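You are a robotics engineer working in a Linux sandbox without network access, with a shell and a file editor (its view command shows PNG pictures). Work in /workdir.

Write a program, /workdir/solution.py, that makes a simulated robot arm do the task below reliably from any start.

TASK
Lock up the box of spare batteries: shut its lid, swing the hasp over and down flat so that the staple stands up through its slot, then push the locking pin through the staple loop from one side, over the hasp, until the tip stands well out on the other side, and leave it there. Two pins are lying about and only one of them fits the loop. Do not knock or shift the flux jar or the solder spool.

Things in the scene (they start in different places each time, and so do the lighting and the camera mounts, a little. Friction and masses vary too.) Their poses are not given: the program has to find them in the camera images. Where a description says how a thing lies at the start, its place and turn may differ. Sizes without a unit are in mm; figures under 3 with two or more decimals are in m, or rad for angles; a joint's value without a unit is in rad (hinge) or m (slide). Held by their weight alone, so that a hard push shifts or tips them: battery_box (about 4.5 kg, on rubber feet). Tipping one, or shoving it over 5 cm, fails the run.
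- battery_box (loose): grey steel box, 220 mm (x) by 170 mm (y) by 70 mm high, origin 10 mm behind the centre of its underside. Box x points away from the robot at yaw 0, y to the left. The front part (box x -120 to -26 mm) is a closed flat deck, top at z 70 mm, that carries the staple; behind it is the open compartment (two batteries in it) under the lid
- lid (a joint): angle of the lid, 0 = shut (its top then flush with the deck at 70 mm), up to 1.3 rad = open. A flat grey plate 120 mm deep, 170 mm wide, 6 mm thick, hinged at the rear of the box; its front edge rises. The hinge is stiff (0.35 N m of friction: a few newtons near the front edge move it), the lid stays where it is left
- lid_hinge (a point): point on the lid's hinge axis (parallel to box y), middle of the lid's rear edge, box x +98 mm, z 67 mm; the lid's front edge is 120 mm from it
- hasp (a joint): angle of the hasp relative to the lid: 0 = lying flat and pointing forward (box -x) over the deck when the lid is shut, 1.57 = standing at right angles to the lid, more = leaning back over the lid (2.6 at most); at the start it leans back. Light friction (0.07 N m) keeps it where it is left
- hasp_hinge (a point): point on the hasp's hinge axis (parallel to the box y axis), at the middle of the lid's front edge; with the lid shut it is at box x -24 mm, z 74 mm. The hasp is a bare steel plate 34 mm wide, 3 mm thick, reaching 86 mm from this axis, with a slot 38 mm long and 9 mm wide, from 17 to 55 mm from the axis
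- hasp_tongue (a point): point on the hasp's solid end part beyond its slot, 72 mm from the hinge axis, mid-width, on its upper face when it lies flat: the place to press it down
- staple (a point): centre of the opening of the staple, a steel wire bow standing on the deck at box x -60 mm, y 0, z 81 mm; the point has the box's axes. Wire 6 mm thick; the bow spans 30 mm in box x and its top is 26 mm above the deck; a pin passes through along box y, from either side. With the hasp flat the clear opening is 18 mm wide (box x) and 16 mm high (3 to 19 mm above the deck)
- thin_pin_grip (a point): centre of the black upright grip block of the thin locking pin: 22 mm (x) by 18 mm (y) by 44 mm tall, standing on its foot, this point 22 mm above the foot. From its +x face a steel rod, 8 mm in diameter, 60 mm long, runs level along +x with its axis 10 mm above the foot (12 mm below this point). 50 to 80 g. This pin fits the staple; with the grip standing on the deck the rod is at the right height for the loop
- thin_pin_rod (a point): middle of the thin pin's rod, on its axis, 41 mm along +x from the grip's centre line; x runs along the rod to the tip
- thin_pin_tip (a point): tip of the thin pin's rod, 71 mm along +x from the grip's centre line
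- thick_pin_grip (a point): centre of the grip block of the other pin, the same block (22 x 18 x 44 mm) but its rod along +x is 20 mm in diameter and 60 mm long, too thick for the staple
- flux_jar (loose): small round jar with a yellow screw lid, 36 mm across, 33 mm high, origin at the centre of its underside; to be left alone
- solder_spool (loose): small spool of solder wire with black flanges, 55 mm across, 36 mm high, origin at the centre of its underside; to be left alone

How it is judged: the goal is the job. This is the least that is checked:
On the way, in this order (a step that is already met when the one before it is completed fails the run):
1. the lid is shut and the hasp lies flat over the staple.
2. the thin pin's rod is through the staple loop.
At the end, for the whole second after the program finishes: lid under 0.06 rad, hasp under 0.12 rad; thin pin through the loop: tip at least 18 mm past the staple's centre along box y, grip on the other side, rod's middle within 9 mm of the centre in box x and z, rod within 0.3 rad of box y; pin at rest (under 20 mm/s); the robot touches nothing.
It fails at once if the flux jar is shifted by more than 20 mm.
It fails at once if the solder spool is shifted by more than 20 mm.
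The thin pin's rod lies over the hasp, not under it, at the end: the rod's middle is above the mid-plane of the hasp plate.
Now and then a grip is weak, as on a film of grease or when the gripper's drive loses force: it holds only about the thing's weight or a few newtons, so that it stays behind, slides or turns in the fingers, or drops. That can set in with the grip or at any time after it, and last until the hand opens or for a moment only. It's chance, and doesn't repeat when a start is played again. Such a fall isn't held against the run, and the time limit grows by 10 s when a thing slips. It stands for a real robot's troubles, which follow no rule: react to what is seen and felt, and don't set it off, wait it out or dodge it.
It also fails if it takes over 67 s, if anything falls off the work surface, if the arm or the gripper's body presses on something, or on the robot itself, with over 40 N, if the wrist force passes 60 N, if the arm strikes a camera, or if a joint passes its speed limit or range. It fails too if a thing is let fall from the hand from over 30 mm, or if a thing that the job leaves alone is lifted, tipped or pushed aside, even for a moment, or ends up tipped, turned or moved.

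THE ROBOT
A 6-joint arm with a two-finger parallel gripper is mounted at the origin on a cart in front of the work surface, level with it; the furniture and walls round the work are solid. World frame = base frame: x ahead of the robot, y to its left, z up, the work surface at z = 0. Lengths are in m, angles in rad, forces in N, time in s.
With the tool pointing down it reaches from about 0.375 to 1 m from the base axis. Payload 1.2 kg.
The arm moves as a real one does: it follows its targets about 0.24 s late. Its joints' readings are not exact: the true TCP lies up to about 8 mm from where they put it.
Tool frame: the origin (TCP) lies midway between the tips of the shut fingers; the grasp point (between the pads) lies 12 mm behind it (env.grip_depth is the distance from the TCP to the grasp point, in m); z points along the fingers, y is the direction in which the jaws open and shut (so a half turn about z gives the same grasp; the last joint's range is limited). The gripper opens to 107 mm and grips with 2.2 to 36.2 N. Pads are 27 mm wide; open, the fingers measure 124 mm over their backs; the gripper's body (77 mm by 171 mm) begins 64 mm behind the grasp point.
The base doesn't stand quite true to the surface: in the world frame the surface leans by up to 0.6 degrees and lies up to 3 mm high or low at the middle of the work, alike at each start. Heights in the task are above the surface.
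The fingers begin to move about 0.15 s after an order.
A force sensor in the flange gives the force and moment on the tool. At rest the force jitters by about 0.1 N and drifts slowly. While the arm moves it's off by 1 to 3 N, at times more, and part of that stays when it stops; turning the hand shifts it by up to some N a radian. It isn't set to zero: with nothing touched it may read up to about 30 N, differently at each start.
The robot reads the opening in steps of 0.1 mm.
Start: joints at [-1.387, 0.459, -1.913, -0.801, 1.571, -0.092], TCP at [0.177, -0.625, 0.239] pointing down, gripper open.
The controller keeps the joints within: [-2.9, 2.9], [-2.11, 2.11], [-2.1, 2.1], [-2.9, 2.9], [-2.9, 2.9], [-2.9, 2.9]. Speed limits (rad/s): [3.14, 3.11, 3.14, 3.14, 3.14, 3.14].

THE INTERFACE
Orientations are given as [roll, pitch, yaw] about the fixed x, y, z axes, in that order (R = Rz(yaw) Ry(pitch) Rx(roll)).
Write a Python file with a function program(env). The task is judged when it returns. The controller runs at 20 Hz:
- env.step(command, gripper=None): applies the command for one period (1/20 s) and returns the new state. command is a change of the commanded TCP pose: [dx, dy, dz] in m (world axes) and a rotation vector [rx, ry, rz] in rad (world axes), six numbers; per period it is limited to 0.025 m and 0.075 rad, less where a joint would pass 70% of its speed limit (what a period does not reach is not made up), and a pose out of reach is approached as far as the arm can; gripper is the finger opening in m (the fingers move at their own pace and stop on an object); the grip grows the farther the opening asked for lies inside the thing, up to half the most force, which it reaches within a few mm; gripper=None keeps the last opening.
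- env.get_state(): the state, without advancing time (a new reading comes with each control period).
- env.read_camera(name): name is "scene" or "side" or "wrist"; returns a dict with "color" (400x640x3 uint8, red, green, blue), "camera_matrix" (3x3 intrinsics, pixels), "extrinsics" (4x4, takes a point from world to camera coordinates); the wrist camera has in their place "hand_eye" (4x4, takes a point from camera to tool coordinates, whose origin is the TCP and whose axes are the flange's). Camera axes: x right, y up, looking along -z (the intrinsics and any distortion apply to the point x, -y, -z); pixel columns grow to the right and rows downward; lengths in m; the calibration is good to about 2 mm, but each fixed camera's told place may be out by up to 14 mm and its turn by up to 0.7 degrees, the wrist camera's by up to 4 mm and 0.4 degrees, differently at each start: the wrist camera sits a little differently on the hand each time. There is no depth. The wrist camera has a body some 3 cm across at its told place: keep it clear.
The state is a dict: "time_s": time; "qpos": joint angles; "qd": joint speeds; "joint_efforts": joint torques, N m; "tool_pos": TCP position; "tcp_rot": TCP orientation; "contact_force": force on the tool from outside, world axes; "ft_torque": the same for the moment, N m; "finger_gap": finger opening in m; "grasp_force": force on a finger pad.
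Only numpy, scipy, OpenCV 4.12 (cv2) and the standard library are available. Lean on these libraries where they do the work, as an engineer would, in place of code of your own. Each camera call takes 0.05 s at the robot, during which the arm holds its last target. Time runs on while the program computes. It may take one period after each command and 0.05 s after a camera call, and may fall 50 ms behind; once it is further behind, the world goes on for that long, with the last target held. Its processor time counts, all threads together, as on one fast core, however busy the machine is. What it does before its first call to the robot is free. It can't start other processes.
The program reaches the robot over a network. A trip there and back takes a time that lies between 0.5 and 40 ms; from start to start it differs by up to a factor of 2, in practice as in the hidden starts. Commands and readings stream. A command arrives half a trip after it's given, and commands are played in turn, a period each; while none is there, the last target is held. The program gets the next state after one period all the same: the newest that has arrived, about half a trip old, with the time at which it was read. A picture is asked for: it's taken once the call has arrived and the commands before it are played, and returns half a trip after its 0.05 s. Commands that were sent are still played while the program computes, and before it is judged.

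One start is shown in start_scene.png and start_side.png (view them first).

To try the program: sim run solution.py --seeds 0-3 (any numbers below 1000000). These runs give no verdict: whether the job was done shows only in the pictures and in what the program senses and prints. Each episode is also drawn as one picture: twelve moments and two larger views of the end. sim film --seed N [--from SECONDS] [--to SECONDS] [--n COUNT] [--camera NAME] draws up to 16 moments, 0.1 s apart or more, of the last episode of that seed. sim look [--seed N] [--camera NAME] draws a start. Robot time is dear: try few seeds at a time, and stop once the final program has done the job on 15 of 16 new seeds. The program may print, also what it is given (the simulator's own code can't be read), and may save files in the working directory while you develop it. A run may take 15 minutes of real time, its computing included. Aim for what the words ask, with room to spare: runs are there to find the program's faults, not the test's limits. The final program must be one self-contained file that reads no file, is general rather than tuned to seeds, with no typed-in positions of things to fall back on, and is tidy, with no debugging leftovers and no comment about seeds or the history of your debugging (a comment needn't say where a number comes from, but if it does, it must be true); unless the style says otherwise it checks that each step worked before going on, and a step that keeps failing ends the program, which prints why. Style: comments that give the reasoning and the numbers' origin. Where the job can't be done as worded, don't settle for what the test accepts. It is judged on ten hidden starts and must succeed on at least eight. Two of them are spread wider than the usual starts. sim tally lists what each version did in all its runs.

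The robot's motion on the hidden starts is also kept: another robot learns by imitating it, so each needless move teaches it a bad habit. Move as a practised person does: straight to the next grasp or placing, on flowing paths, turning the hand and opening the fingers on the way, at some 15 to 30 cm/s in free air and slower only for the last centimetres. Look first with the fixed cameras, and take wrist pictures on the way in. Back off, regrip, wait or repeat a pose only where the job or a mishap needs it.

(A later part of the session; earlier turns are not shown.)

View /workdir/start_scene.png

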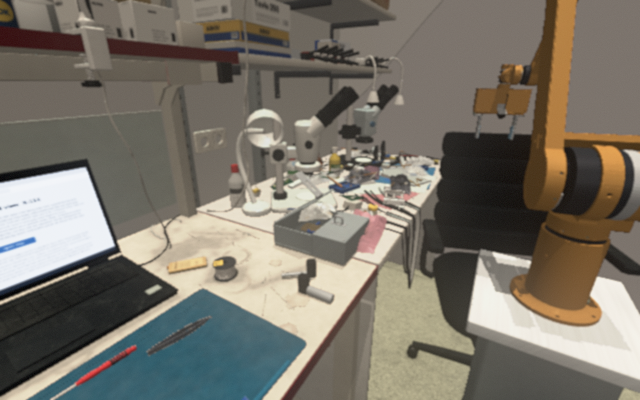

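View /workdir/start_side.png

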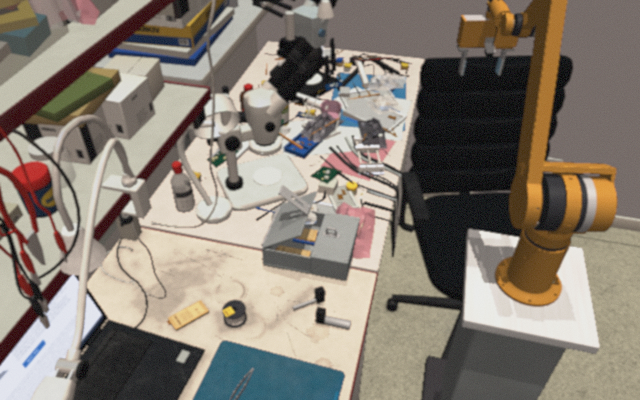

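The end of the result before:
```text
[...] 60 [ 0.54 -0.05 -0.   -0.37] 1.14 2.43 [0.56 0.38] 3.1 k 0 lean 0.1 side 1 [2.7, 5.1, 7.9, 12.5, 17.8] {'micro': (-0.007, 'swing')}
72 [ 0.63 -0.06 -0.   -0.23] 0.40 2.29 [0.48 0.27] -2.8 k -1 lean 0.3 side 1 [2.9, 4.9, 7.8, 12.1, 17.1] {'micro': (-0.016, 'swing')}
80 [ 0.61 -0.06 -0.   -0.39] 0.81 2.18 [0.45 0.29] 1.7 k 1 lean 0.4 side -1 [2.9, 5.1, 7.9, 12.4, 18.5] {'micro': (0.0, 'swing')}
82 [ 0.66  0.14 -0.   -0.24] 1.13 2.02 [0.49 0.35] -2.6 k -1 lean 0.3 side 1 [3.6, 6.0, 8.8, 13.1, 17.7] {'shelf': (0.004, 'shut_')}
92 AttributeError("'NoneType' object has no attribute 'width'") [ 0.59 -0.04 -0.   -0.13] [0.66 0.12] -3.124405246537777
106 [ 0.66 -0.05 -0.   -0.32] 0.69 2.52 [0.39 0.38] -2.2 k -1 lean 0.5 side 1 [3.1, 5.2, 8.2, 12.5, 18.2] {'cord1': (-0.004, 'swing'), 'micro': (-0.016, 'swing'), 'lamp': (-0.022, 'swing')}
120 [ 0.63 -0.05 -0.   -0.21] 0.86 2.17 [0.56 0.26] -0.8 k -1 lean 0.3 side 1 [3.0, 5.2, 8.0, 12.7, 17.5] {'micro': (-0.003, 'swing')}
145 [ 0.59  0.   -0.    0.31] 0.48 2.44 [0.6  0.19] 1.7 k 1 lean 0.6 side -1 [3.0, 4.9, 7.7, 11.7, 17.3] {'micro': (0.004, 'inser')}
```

```bash
cd /workdir && sim run solution.py --seeds 100-107 2>&1 | cut -c1-200
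```

```text
seed 100: ran (20.82 s, 0.62 s of it while the program computed)
  peaks (forces smoothed over 0.04 s; joint_speed as a share of its limit): {'wrist_N': 23.56, 'joint_speed': 0.56}
  printed:
    locked: the tip stands 32 mm past the staple
seed 101: ran (21.67 s, 0.47 s of it while the program computed)
  peaks (forces smoothed over 0.04 s; joint_speed as a share of its limit): {'wrist_N': 15.87, 'joint_speed': 0.42}
  printed:
    locked: the tip stands 33 mm past the staple
seed 102: ran (24.78 s, 0.83 s of it while the program computed)
  peaks (forces smoothed over 0.04 s; joint_speed as a share of its limit): {'wrist_N': 23.0, 'joint_speed': 0.39}
  printed:
    placing the pin: the pin slipped out
    locked: the tip stands 35 mm past the staple
seed 103: ran (20.67 s, 0.51 s of it while the program computed)
  peaks (forces smoothed over 0.04 s; joint_speed as a share of its limit): {'wrist_N': 21.2, 'joint_speed': 0.45}
  printed:
    locked: the tip stands 34 mm past the staple
seed 104: ran (21.03 s, 0.33 s of it while the program computed)
  peaks (forces smoothed over 0.04 s; joint_speed as a share of its limit): {'wrist_N': 21.9, 'joint_speed': 0.42}
  printed:
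    locked: the tip stands 32 mm past the staple
seed 105: ran (21.37 s, 0.26 s of it while the program computed)
  peaks (forces smoothed over 0.04 s; joint_speed as a share of its limit): {'wrist_N': 18.86, 'joint_speed': 0.41}
  printed:
    locked: the tip stands 34 mm past the staple
seed 106: ran (20.87 s, 0.22 s of it while the program computed)
  peaks (forces smoothed over 0.04 s; joint_speed as a share of its limit): {'wrist_N': 18.28, 'joint_speed': 0.44}
  printed:
    locked: the tip stands 33 mm past the staple
seed 107: ran (20.37 s, 0.33 s of it while the program computed)
  peaks (forces smoothed over 0.04 s; joint_speed as a share of its limit): {'wrist_N': 19.51, 'joint_speed': 0.43}
  printed:
    locked: the tip stands 34 mm past the staple
seed 100 drawn, picture: /workdir/pics/film_62_100.png
seed 101 drawn, picture: /workdir/pics/film_62_101.png
seed 102 drawn, picture: /workdir/pics/film_62_102.png
seed 103 drawn, picture: /workdir/pics/film_62_103.png
seed 104 drawn, picture: /workdir/pics/film_62_104.png
seed 105 drawn, picture: /workdir/pics/film_62_105.png
seed 106 drawn, picture: /workdir/pics/film_62_106.png
seed 107 drawn, picture: /workdir/pics/film_62_107.png
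8 run
```

```bash
cd /workdir && cat > ends.py <<'E'
import cv2,glob,sys,numpy as np
ims=[]
for s in range(int(sys.argv[1]),int(sys.argv[2])+1):
    f=sorted(glob.glob('pics/film_*_%d.png'%s),key=lambda f:int(f.split('_')[1]))[-1];im=cv2.imread(f);h=im.shape[0]
    a=im[675:,:600];b=im[675:,600:][150:,150:520];b=cv2.resize(b,(int(b.shape[1]*a.shape[0]/b.shape[0]*.7),int(a.shape[0]*.7)));b=cv2.copyMakeBorder(b,0,a.shape[0]-b.shape[0],0,0,0)
    c=np.hstack([a,b]);cv2.putText(c,str(s),(610,430),0,1.2,(0,255,255),2);ims.append(c)
cv2.imwrite('t.png',np.vstack([np.hstack(ims[i:i+2]) for i in range(0,len(ims),2)]))
E
python ends.py 100 107
```

View /workdir/t.png

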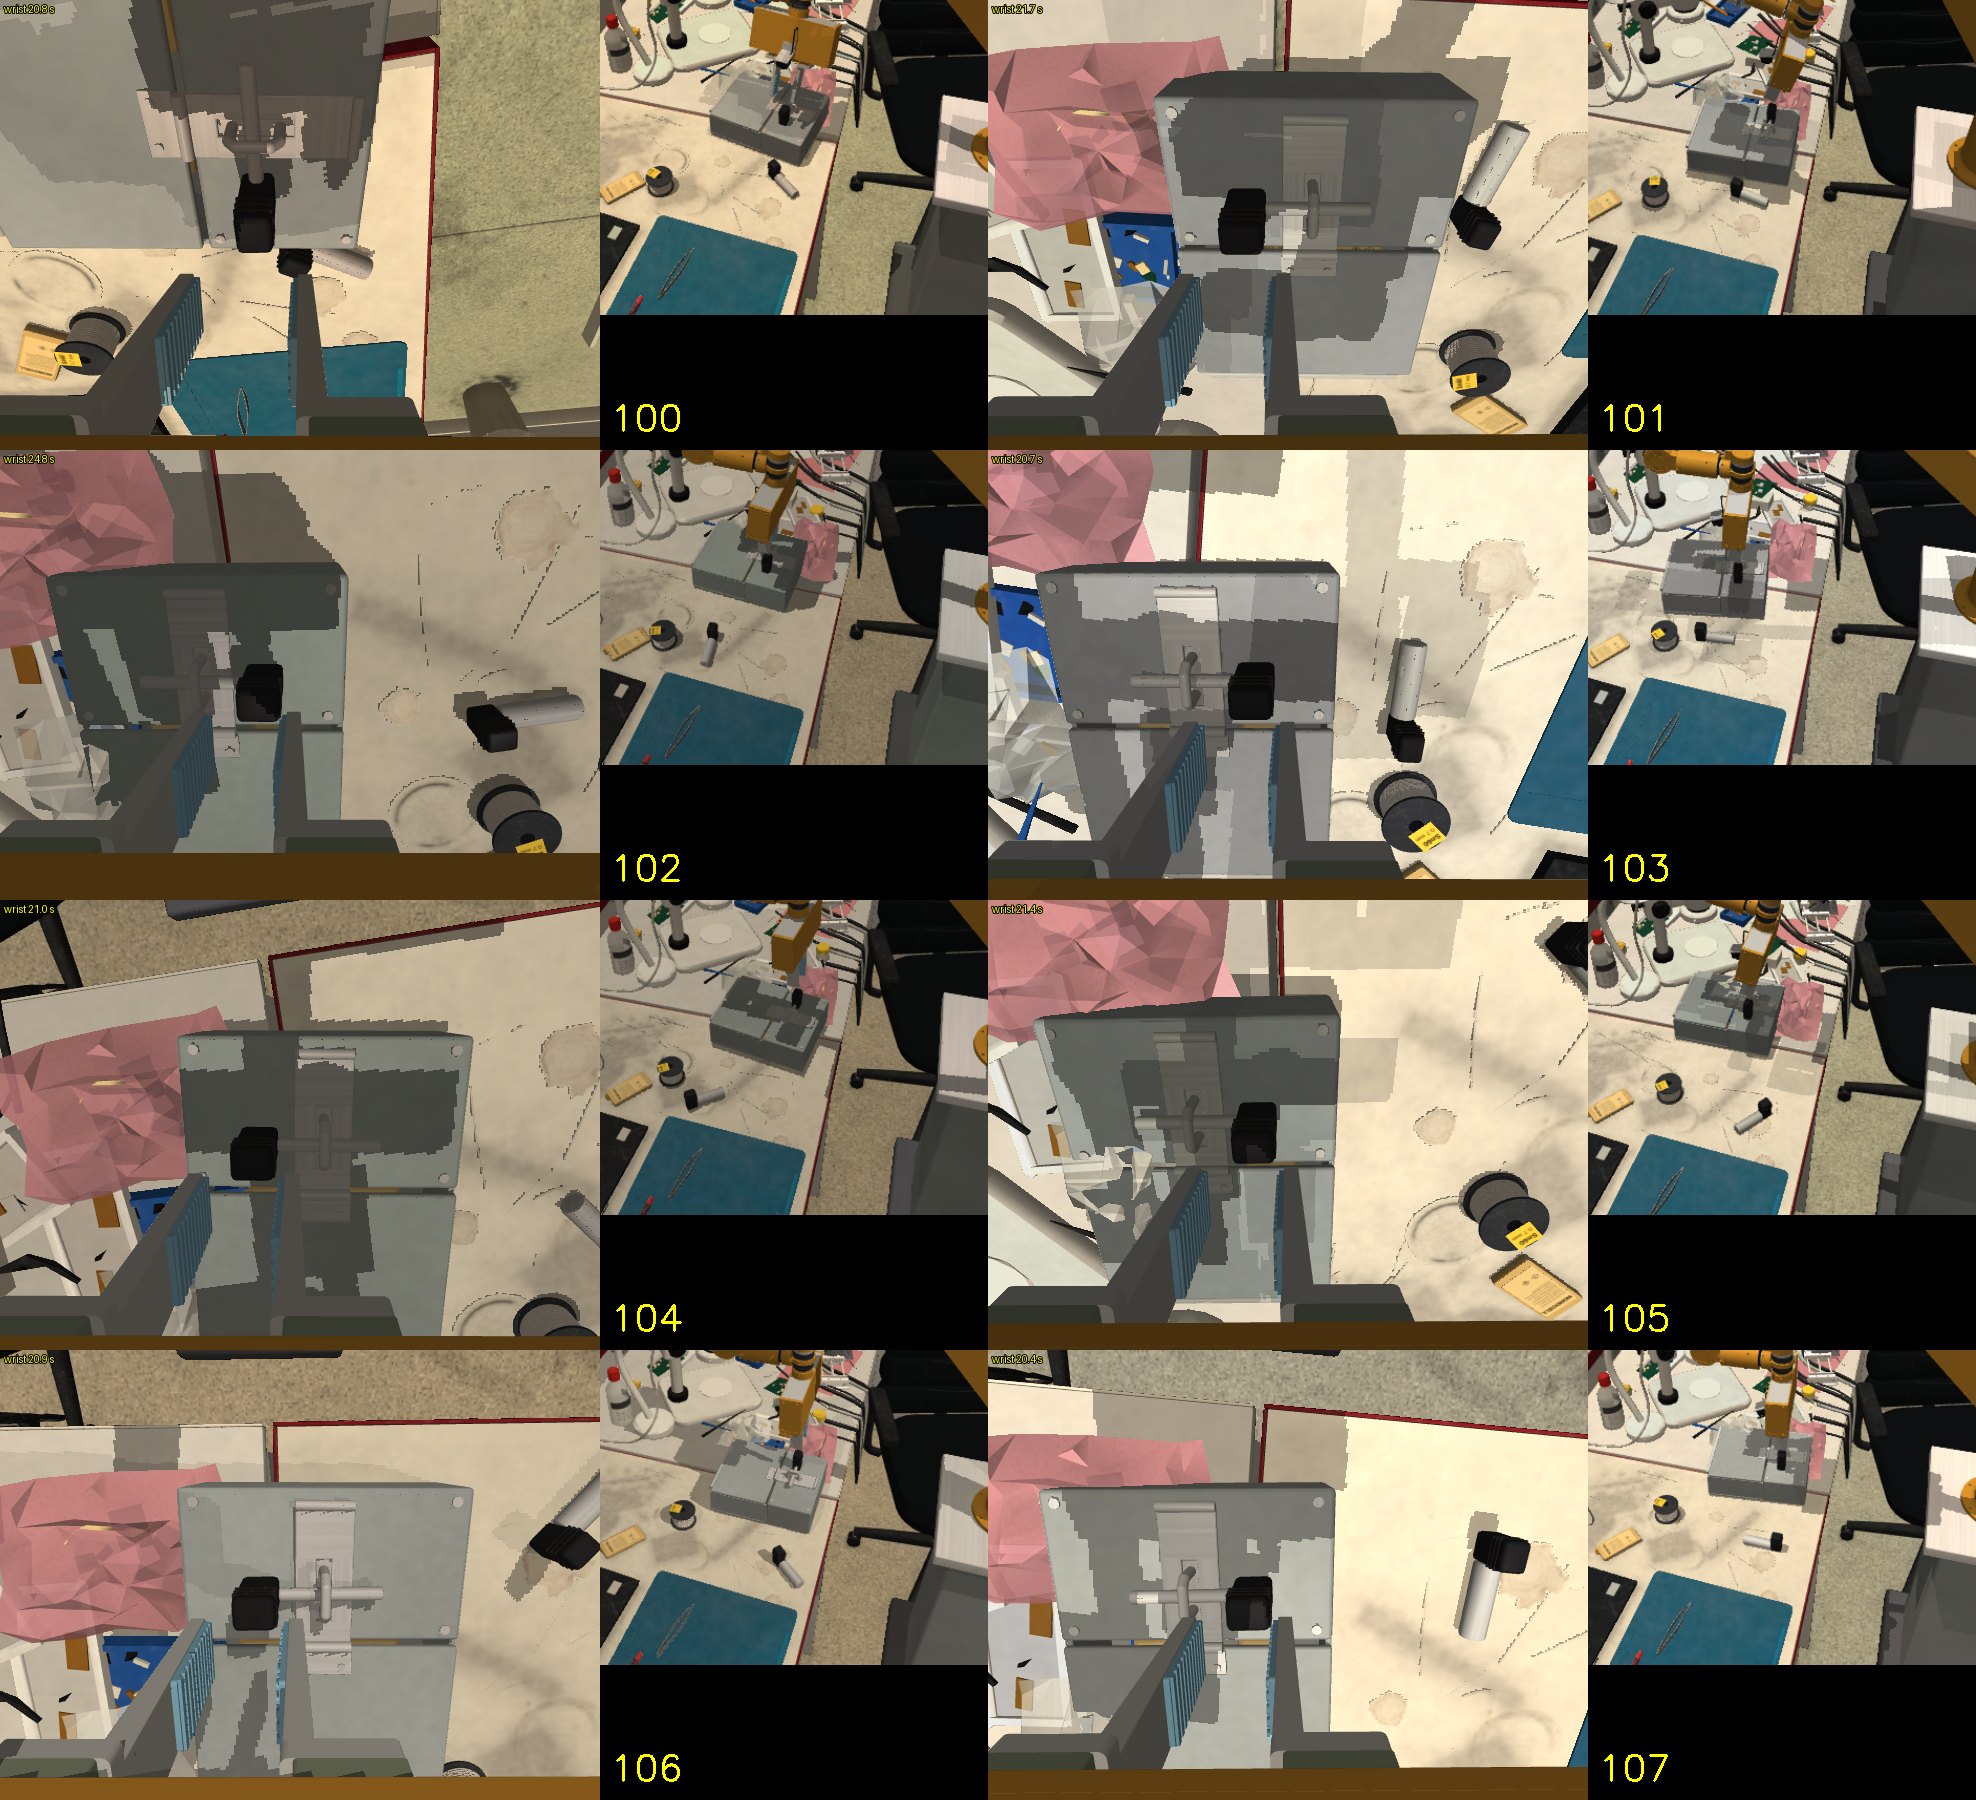

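```bash
cd /workdir && sim run solution.py --seeds 108-115 2>&1 | cut -c1-200 | grep -v drawn; python ends.py 108 115
```

View /workdir/t.png

```text
seed 108: ran (21.14 s, 0.49 s of it while the program computed)
  peaks (forces smoothed over 0.04 s; joint_speed as a share of its limit): {'wrist_N': 24.48, 'joint_speed': 0.42}
  printed:
    locked: the tip stands 32 mm past the staple
seed 109: ran (21.29 s, 0.48 s of it while the program computed)
  peaks (forces smoothed over 0.04 s; joint_speed as a share of its limit): {'wrist_N': 22.78, 'joint_speed': 0.39}
  printed:
    locked: the tip stands 33 mm past the staple
seed 110: ran (20.27 s, 0.17 s of it while the program computed)
  peaks (forces smoothed over 0.04 s; joint_speed as a share of its limit): {'wrist_N': 20.19, 'joint_speed': 0.54}
  printed:
    locked: the tip stands 36 mm past the staple
seed 111: ran (21.44 s, 0.39 s of it while the program computed)
  peaks (forces smoothed over 0.04 s; joint_speed as a share of its limit): {'wrist_N': 21.17, 'joint_speed': 0.46}
  printed:
    locked: the tip stands 34 mm past the staple
seed 112: ran (21.02 s, 0.23 s of it while the program computed)
  peaks (forces smoothed over 0.04 s; joint_speed as a share of its limit): {'wrist_N': 22.59, 'joint_speed': 0.41}
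  printed:
    locked: the tip stands 31 mm past the staple
seed 113: ran (22.17 s, 0.15 s of it while the program computed)
  peaks (forces smoothed over 0.04 s; joint_speed as a share of its limit): {'wrist_N': 23.07, 'joint_speed': 0.43}
  printed:
    locked: the tip stands 35 mm past the staple
seed 114: ran (20.81 s, 0.6 s of it while the program computed)
  peaks (forces smoothed over 0.04 s; joint_speed as a share of its limit): {'wrist_N': 20.33, 'joint_speed': 0.45}
  printed:
    locked: the tip stands 34 mm past the staple
seed 115: ran (21.47 s, 0.47 s of it while the program computed)
  peaks (forces smoothed over 0.04 s; joint_speed as a share of its limit): {'wrist_N': 20.64, 'joint_speed': 0.4}
  printed:
    locked: the tip stands 27 mm past the staple
8 run
```

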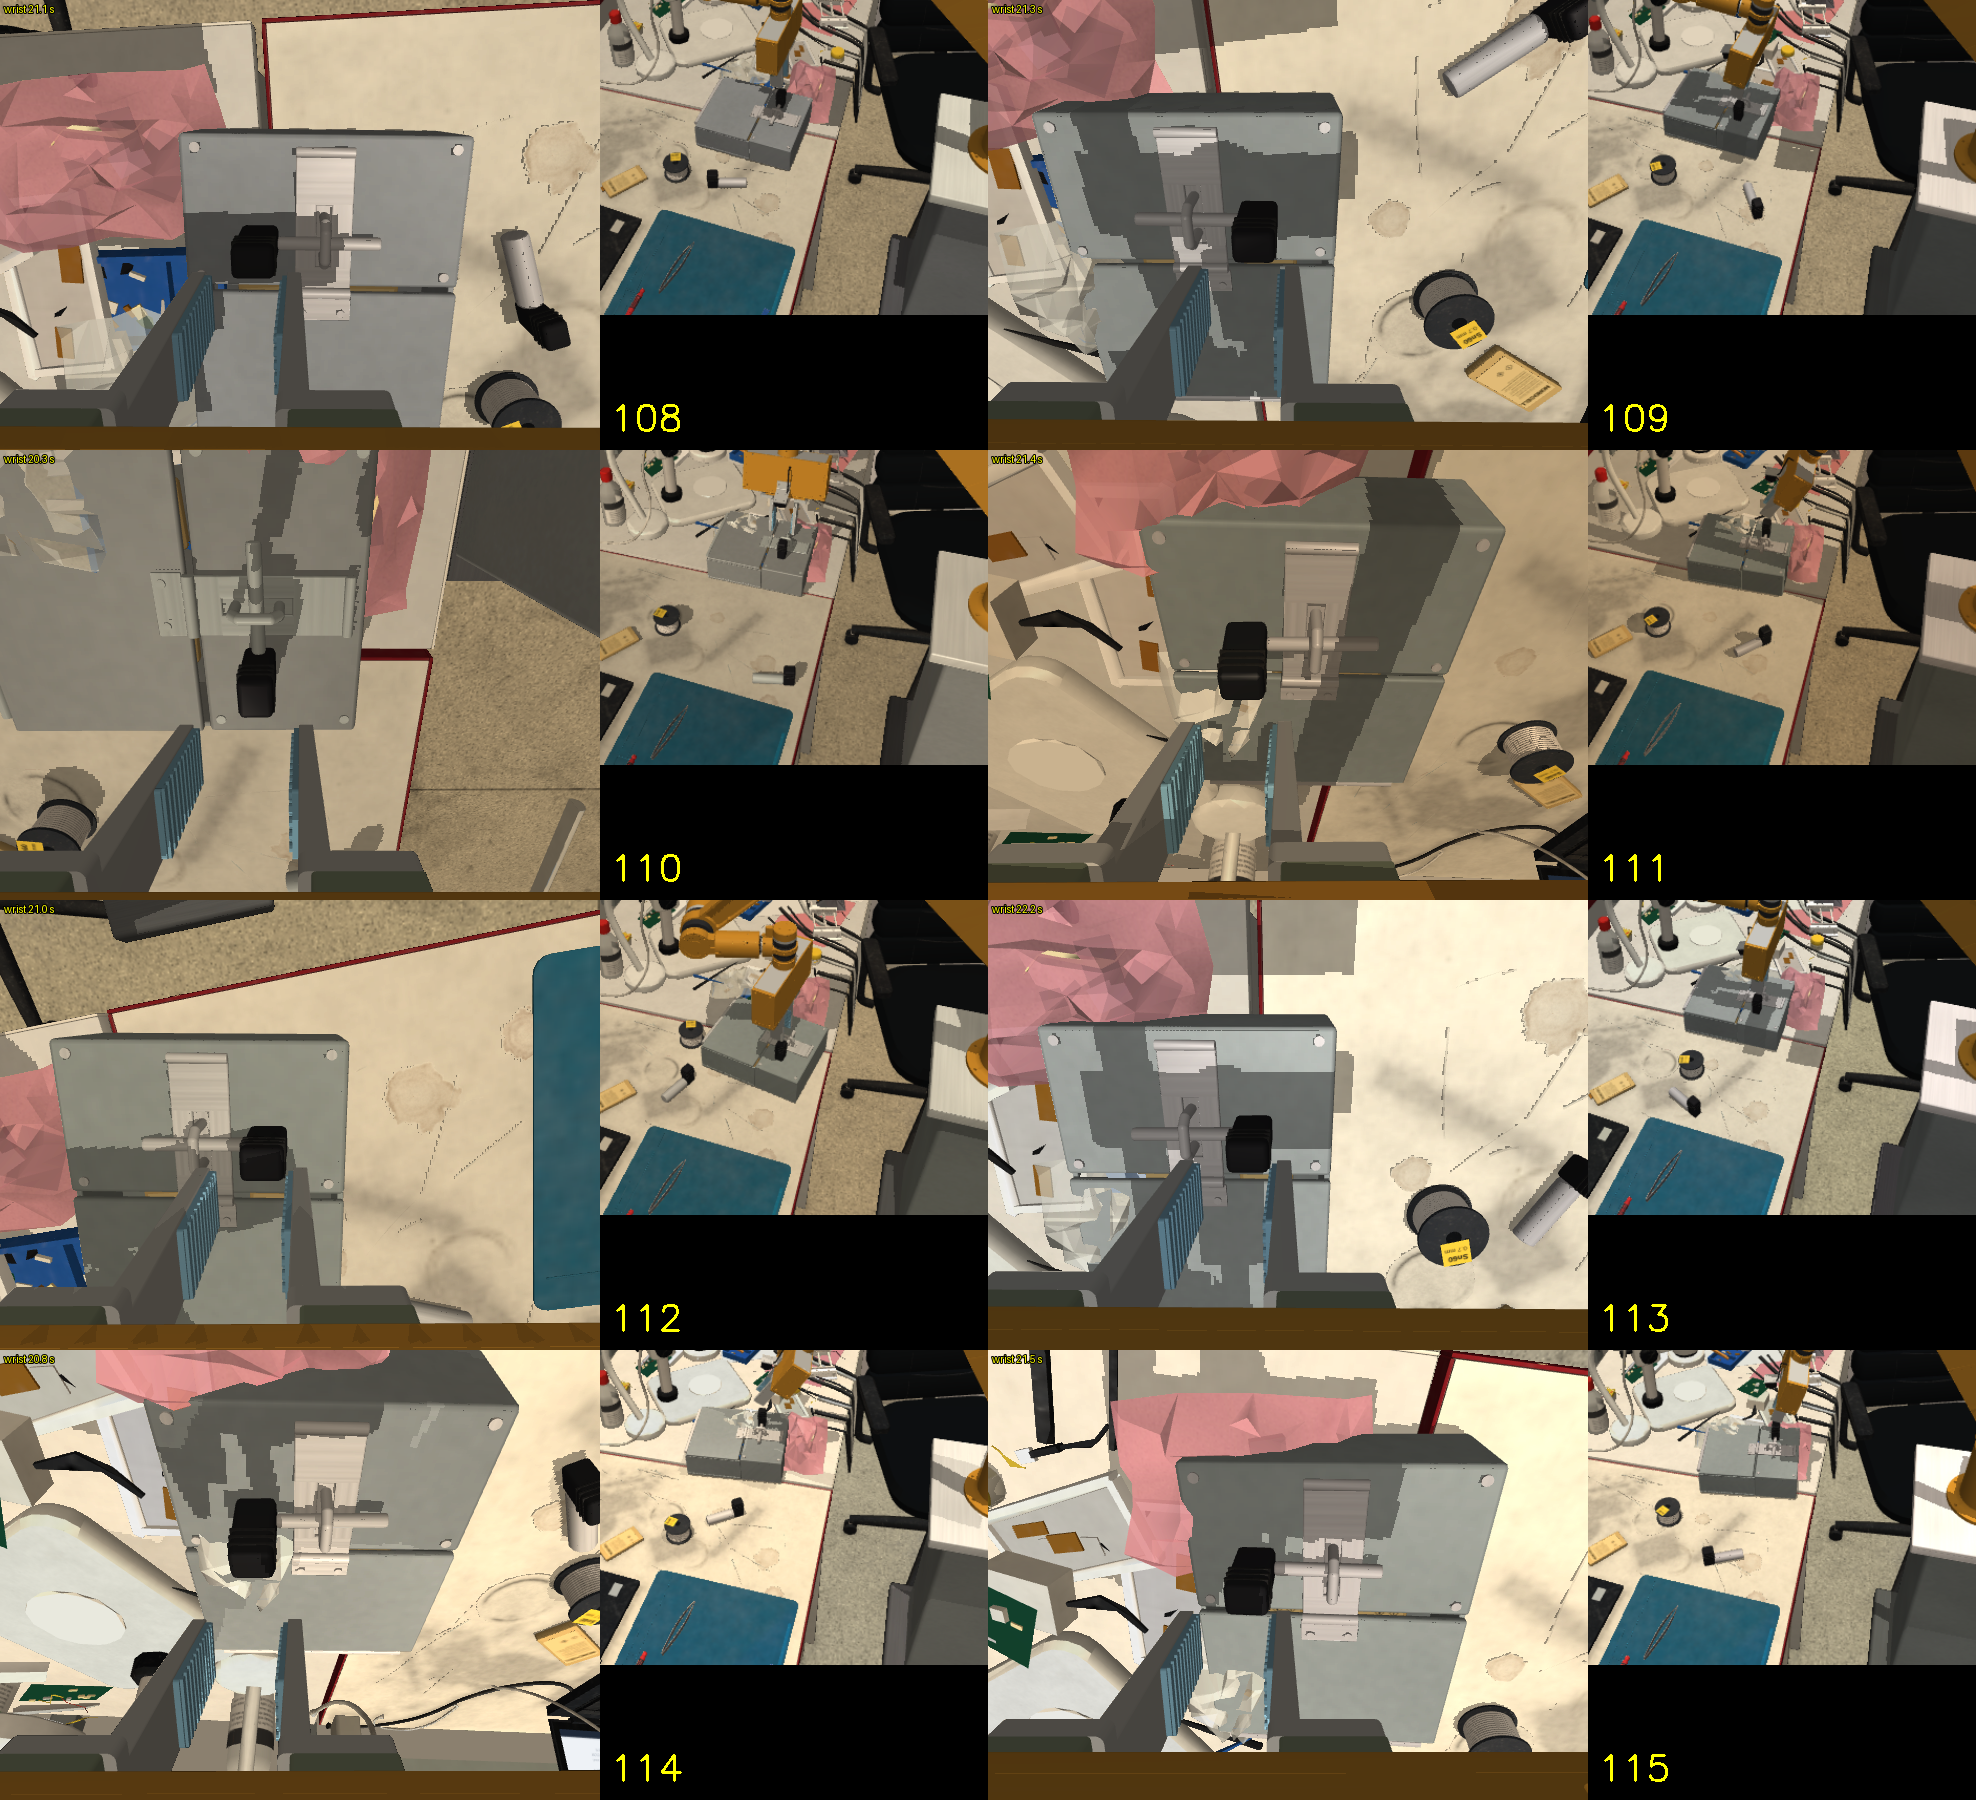

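```bash
cd /workdir && sim tally | tail -25 | cut -c1-220; sim film --seed 102 --from 13.5 --to 19 --n 12 --camera side; for s in $(seq 100 115); do sim film --seed $s --n 2 --camera side | tail -1; done; grep -n -i "seed\|debug\|open(\|TODO" solution.py; python -m pyflakes solution.py; ls -t pics | head -20
```

```text
versions 1-2: 16 runs
version 3, flip.py: 1 runs, on seeds 0; peak wrist force 1 N, highest fall 0 mm, largest shift of a thing to be left alone 0 mm
version 4, dev.py: 1 runs, on seeds 0; peak wrist force 2 N, highest fall 0 mm, largest shift of a thing to be left alone 0 mm
version 5, dev.py: 1 runs, on seeds 0; peak wrist force 54 N, highest fall 0 mm, largest shift of a thing to be left alone 0 mm
version 6, dev.py: 4 runs, on seeds 1-4; peak wrist force 21 N, highest fall 0 mm, largest shift of a thing to be left alone 0 mm
version 7, dev.py: 4 runs, on seeds 1-4; peak wrist force 24 N, highest fall 0 mm, largest shift of a thing to be left alone 0 mm
version 8, dev.py: 2 runs, on seeds 1-2; peak wrist force 23 N, highest fall 0 mm, largest shift of a thing to be left alone 0 mm
version 9, dev.py: 10 runs, on seeds 3-12; peak wrist force 23 N, highest fall 3 mm, largest shift of a thing to be left alone 0 mm
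version 10, dev.py: 4 runs, on seeds 5-6,11-12; peak wrist force 23 N, highest fall 0 mm, largest shift of a thing to be left alone 0 mm
version 11, dev.py: 4 runs, on seeds 3-4,7,9; peak wrist force 23 N, highest fall 64 mm, largest shift of a thing to be left alone 0 mm
version 12, dev.py: 4 runs, on seeds 3-4,7,9; peak wrist force 23 N, highest fall 43 mm, largest shift of a thing to be left alone 0 mm
version 13, dev.py: 3 runs, on seeds 5,7,9; peak wrist force 23 N, highest fall 20 mm, largest shift of a thing to be left alone 0 mm
version 14, solution.py as it stands: 16 runs, on seeds 100-115; peak wrist force 24 N, highest fall 0 mm, largest shift of a thing to be left alone 0 mm
picture: /workdir/pics/part_1_102.png
picture: /workdir/pics/part_2_100.png
picture: /workdir/pics/part_3_101.png
picture: /workdir/pics/part_4_102.png
picture: /workdir/pics/part_5_103.png
picture: /workdir/pics/part_6_104.png
picture: /workdir/pics/part_7_105.png
picture: /workdir/pics/part_8_106.png
picture: /workdir/pics/part_9_107.png
picture: /workdir/pics/part_10_108.png
picture: /workdir/pics/part_11_109.png
picture: /workdir/pics/part_12_110.png
picture: /workdir/pics/part_13_111.png
picture: /workdir/pics/part_14_112.png
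picture: /workdir/pics/part_15_113.png
picture: /workdir/pics/part_16_114.png
picture: /workdir/pics/part_17_115.png
part_17_115.png
part_16_114.png
part_15_113.png
part_14_112.png
part_13_111.png
part_12_110.png
part_11_109.png
part_10_108.png
part_9_107.png
part_8_106.png
part_7_105.png
part_6_104.png
part_5_103.png
part_4_102.png
part_3_101.png
part_2_100.png
part_1_102.png
film_70_115.png
film_70_114.png
film_70_113.png
```

View /workdir/pics/part_1_102.png

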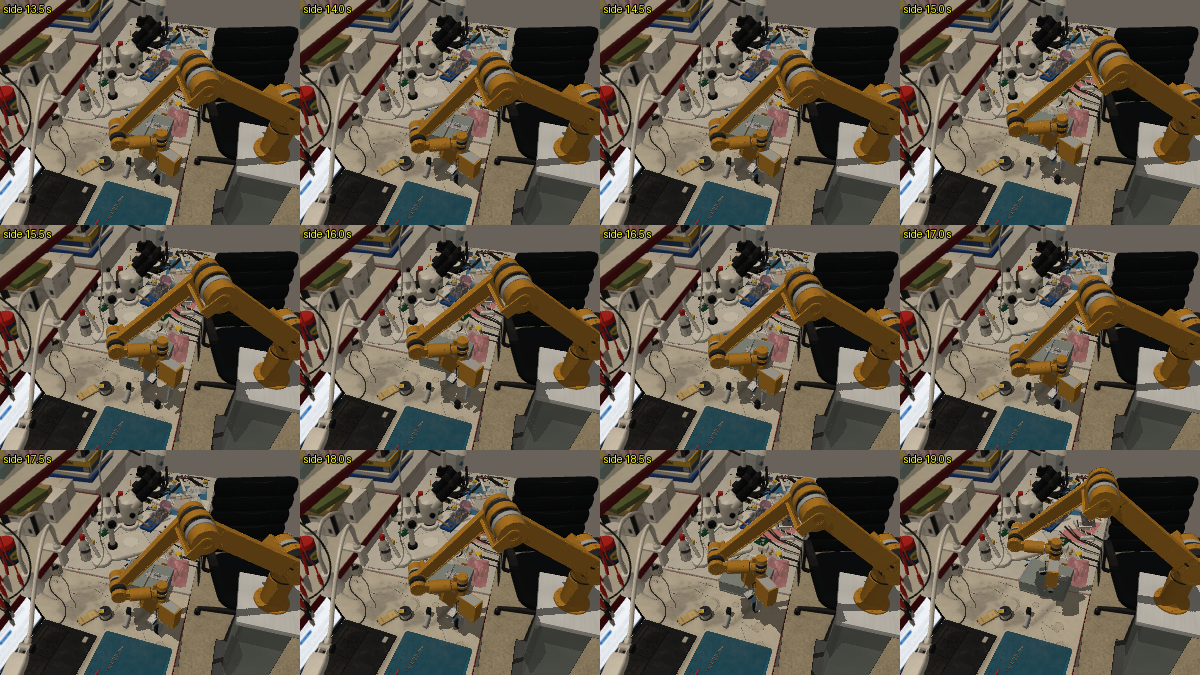

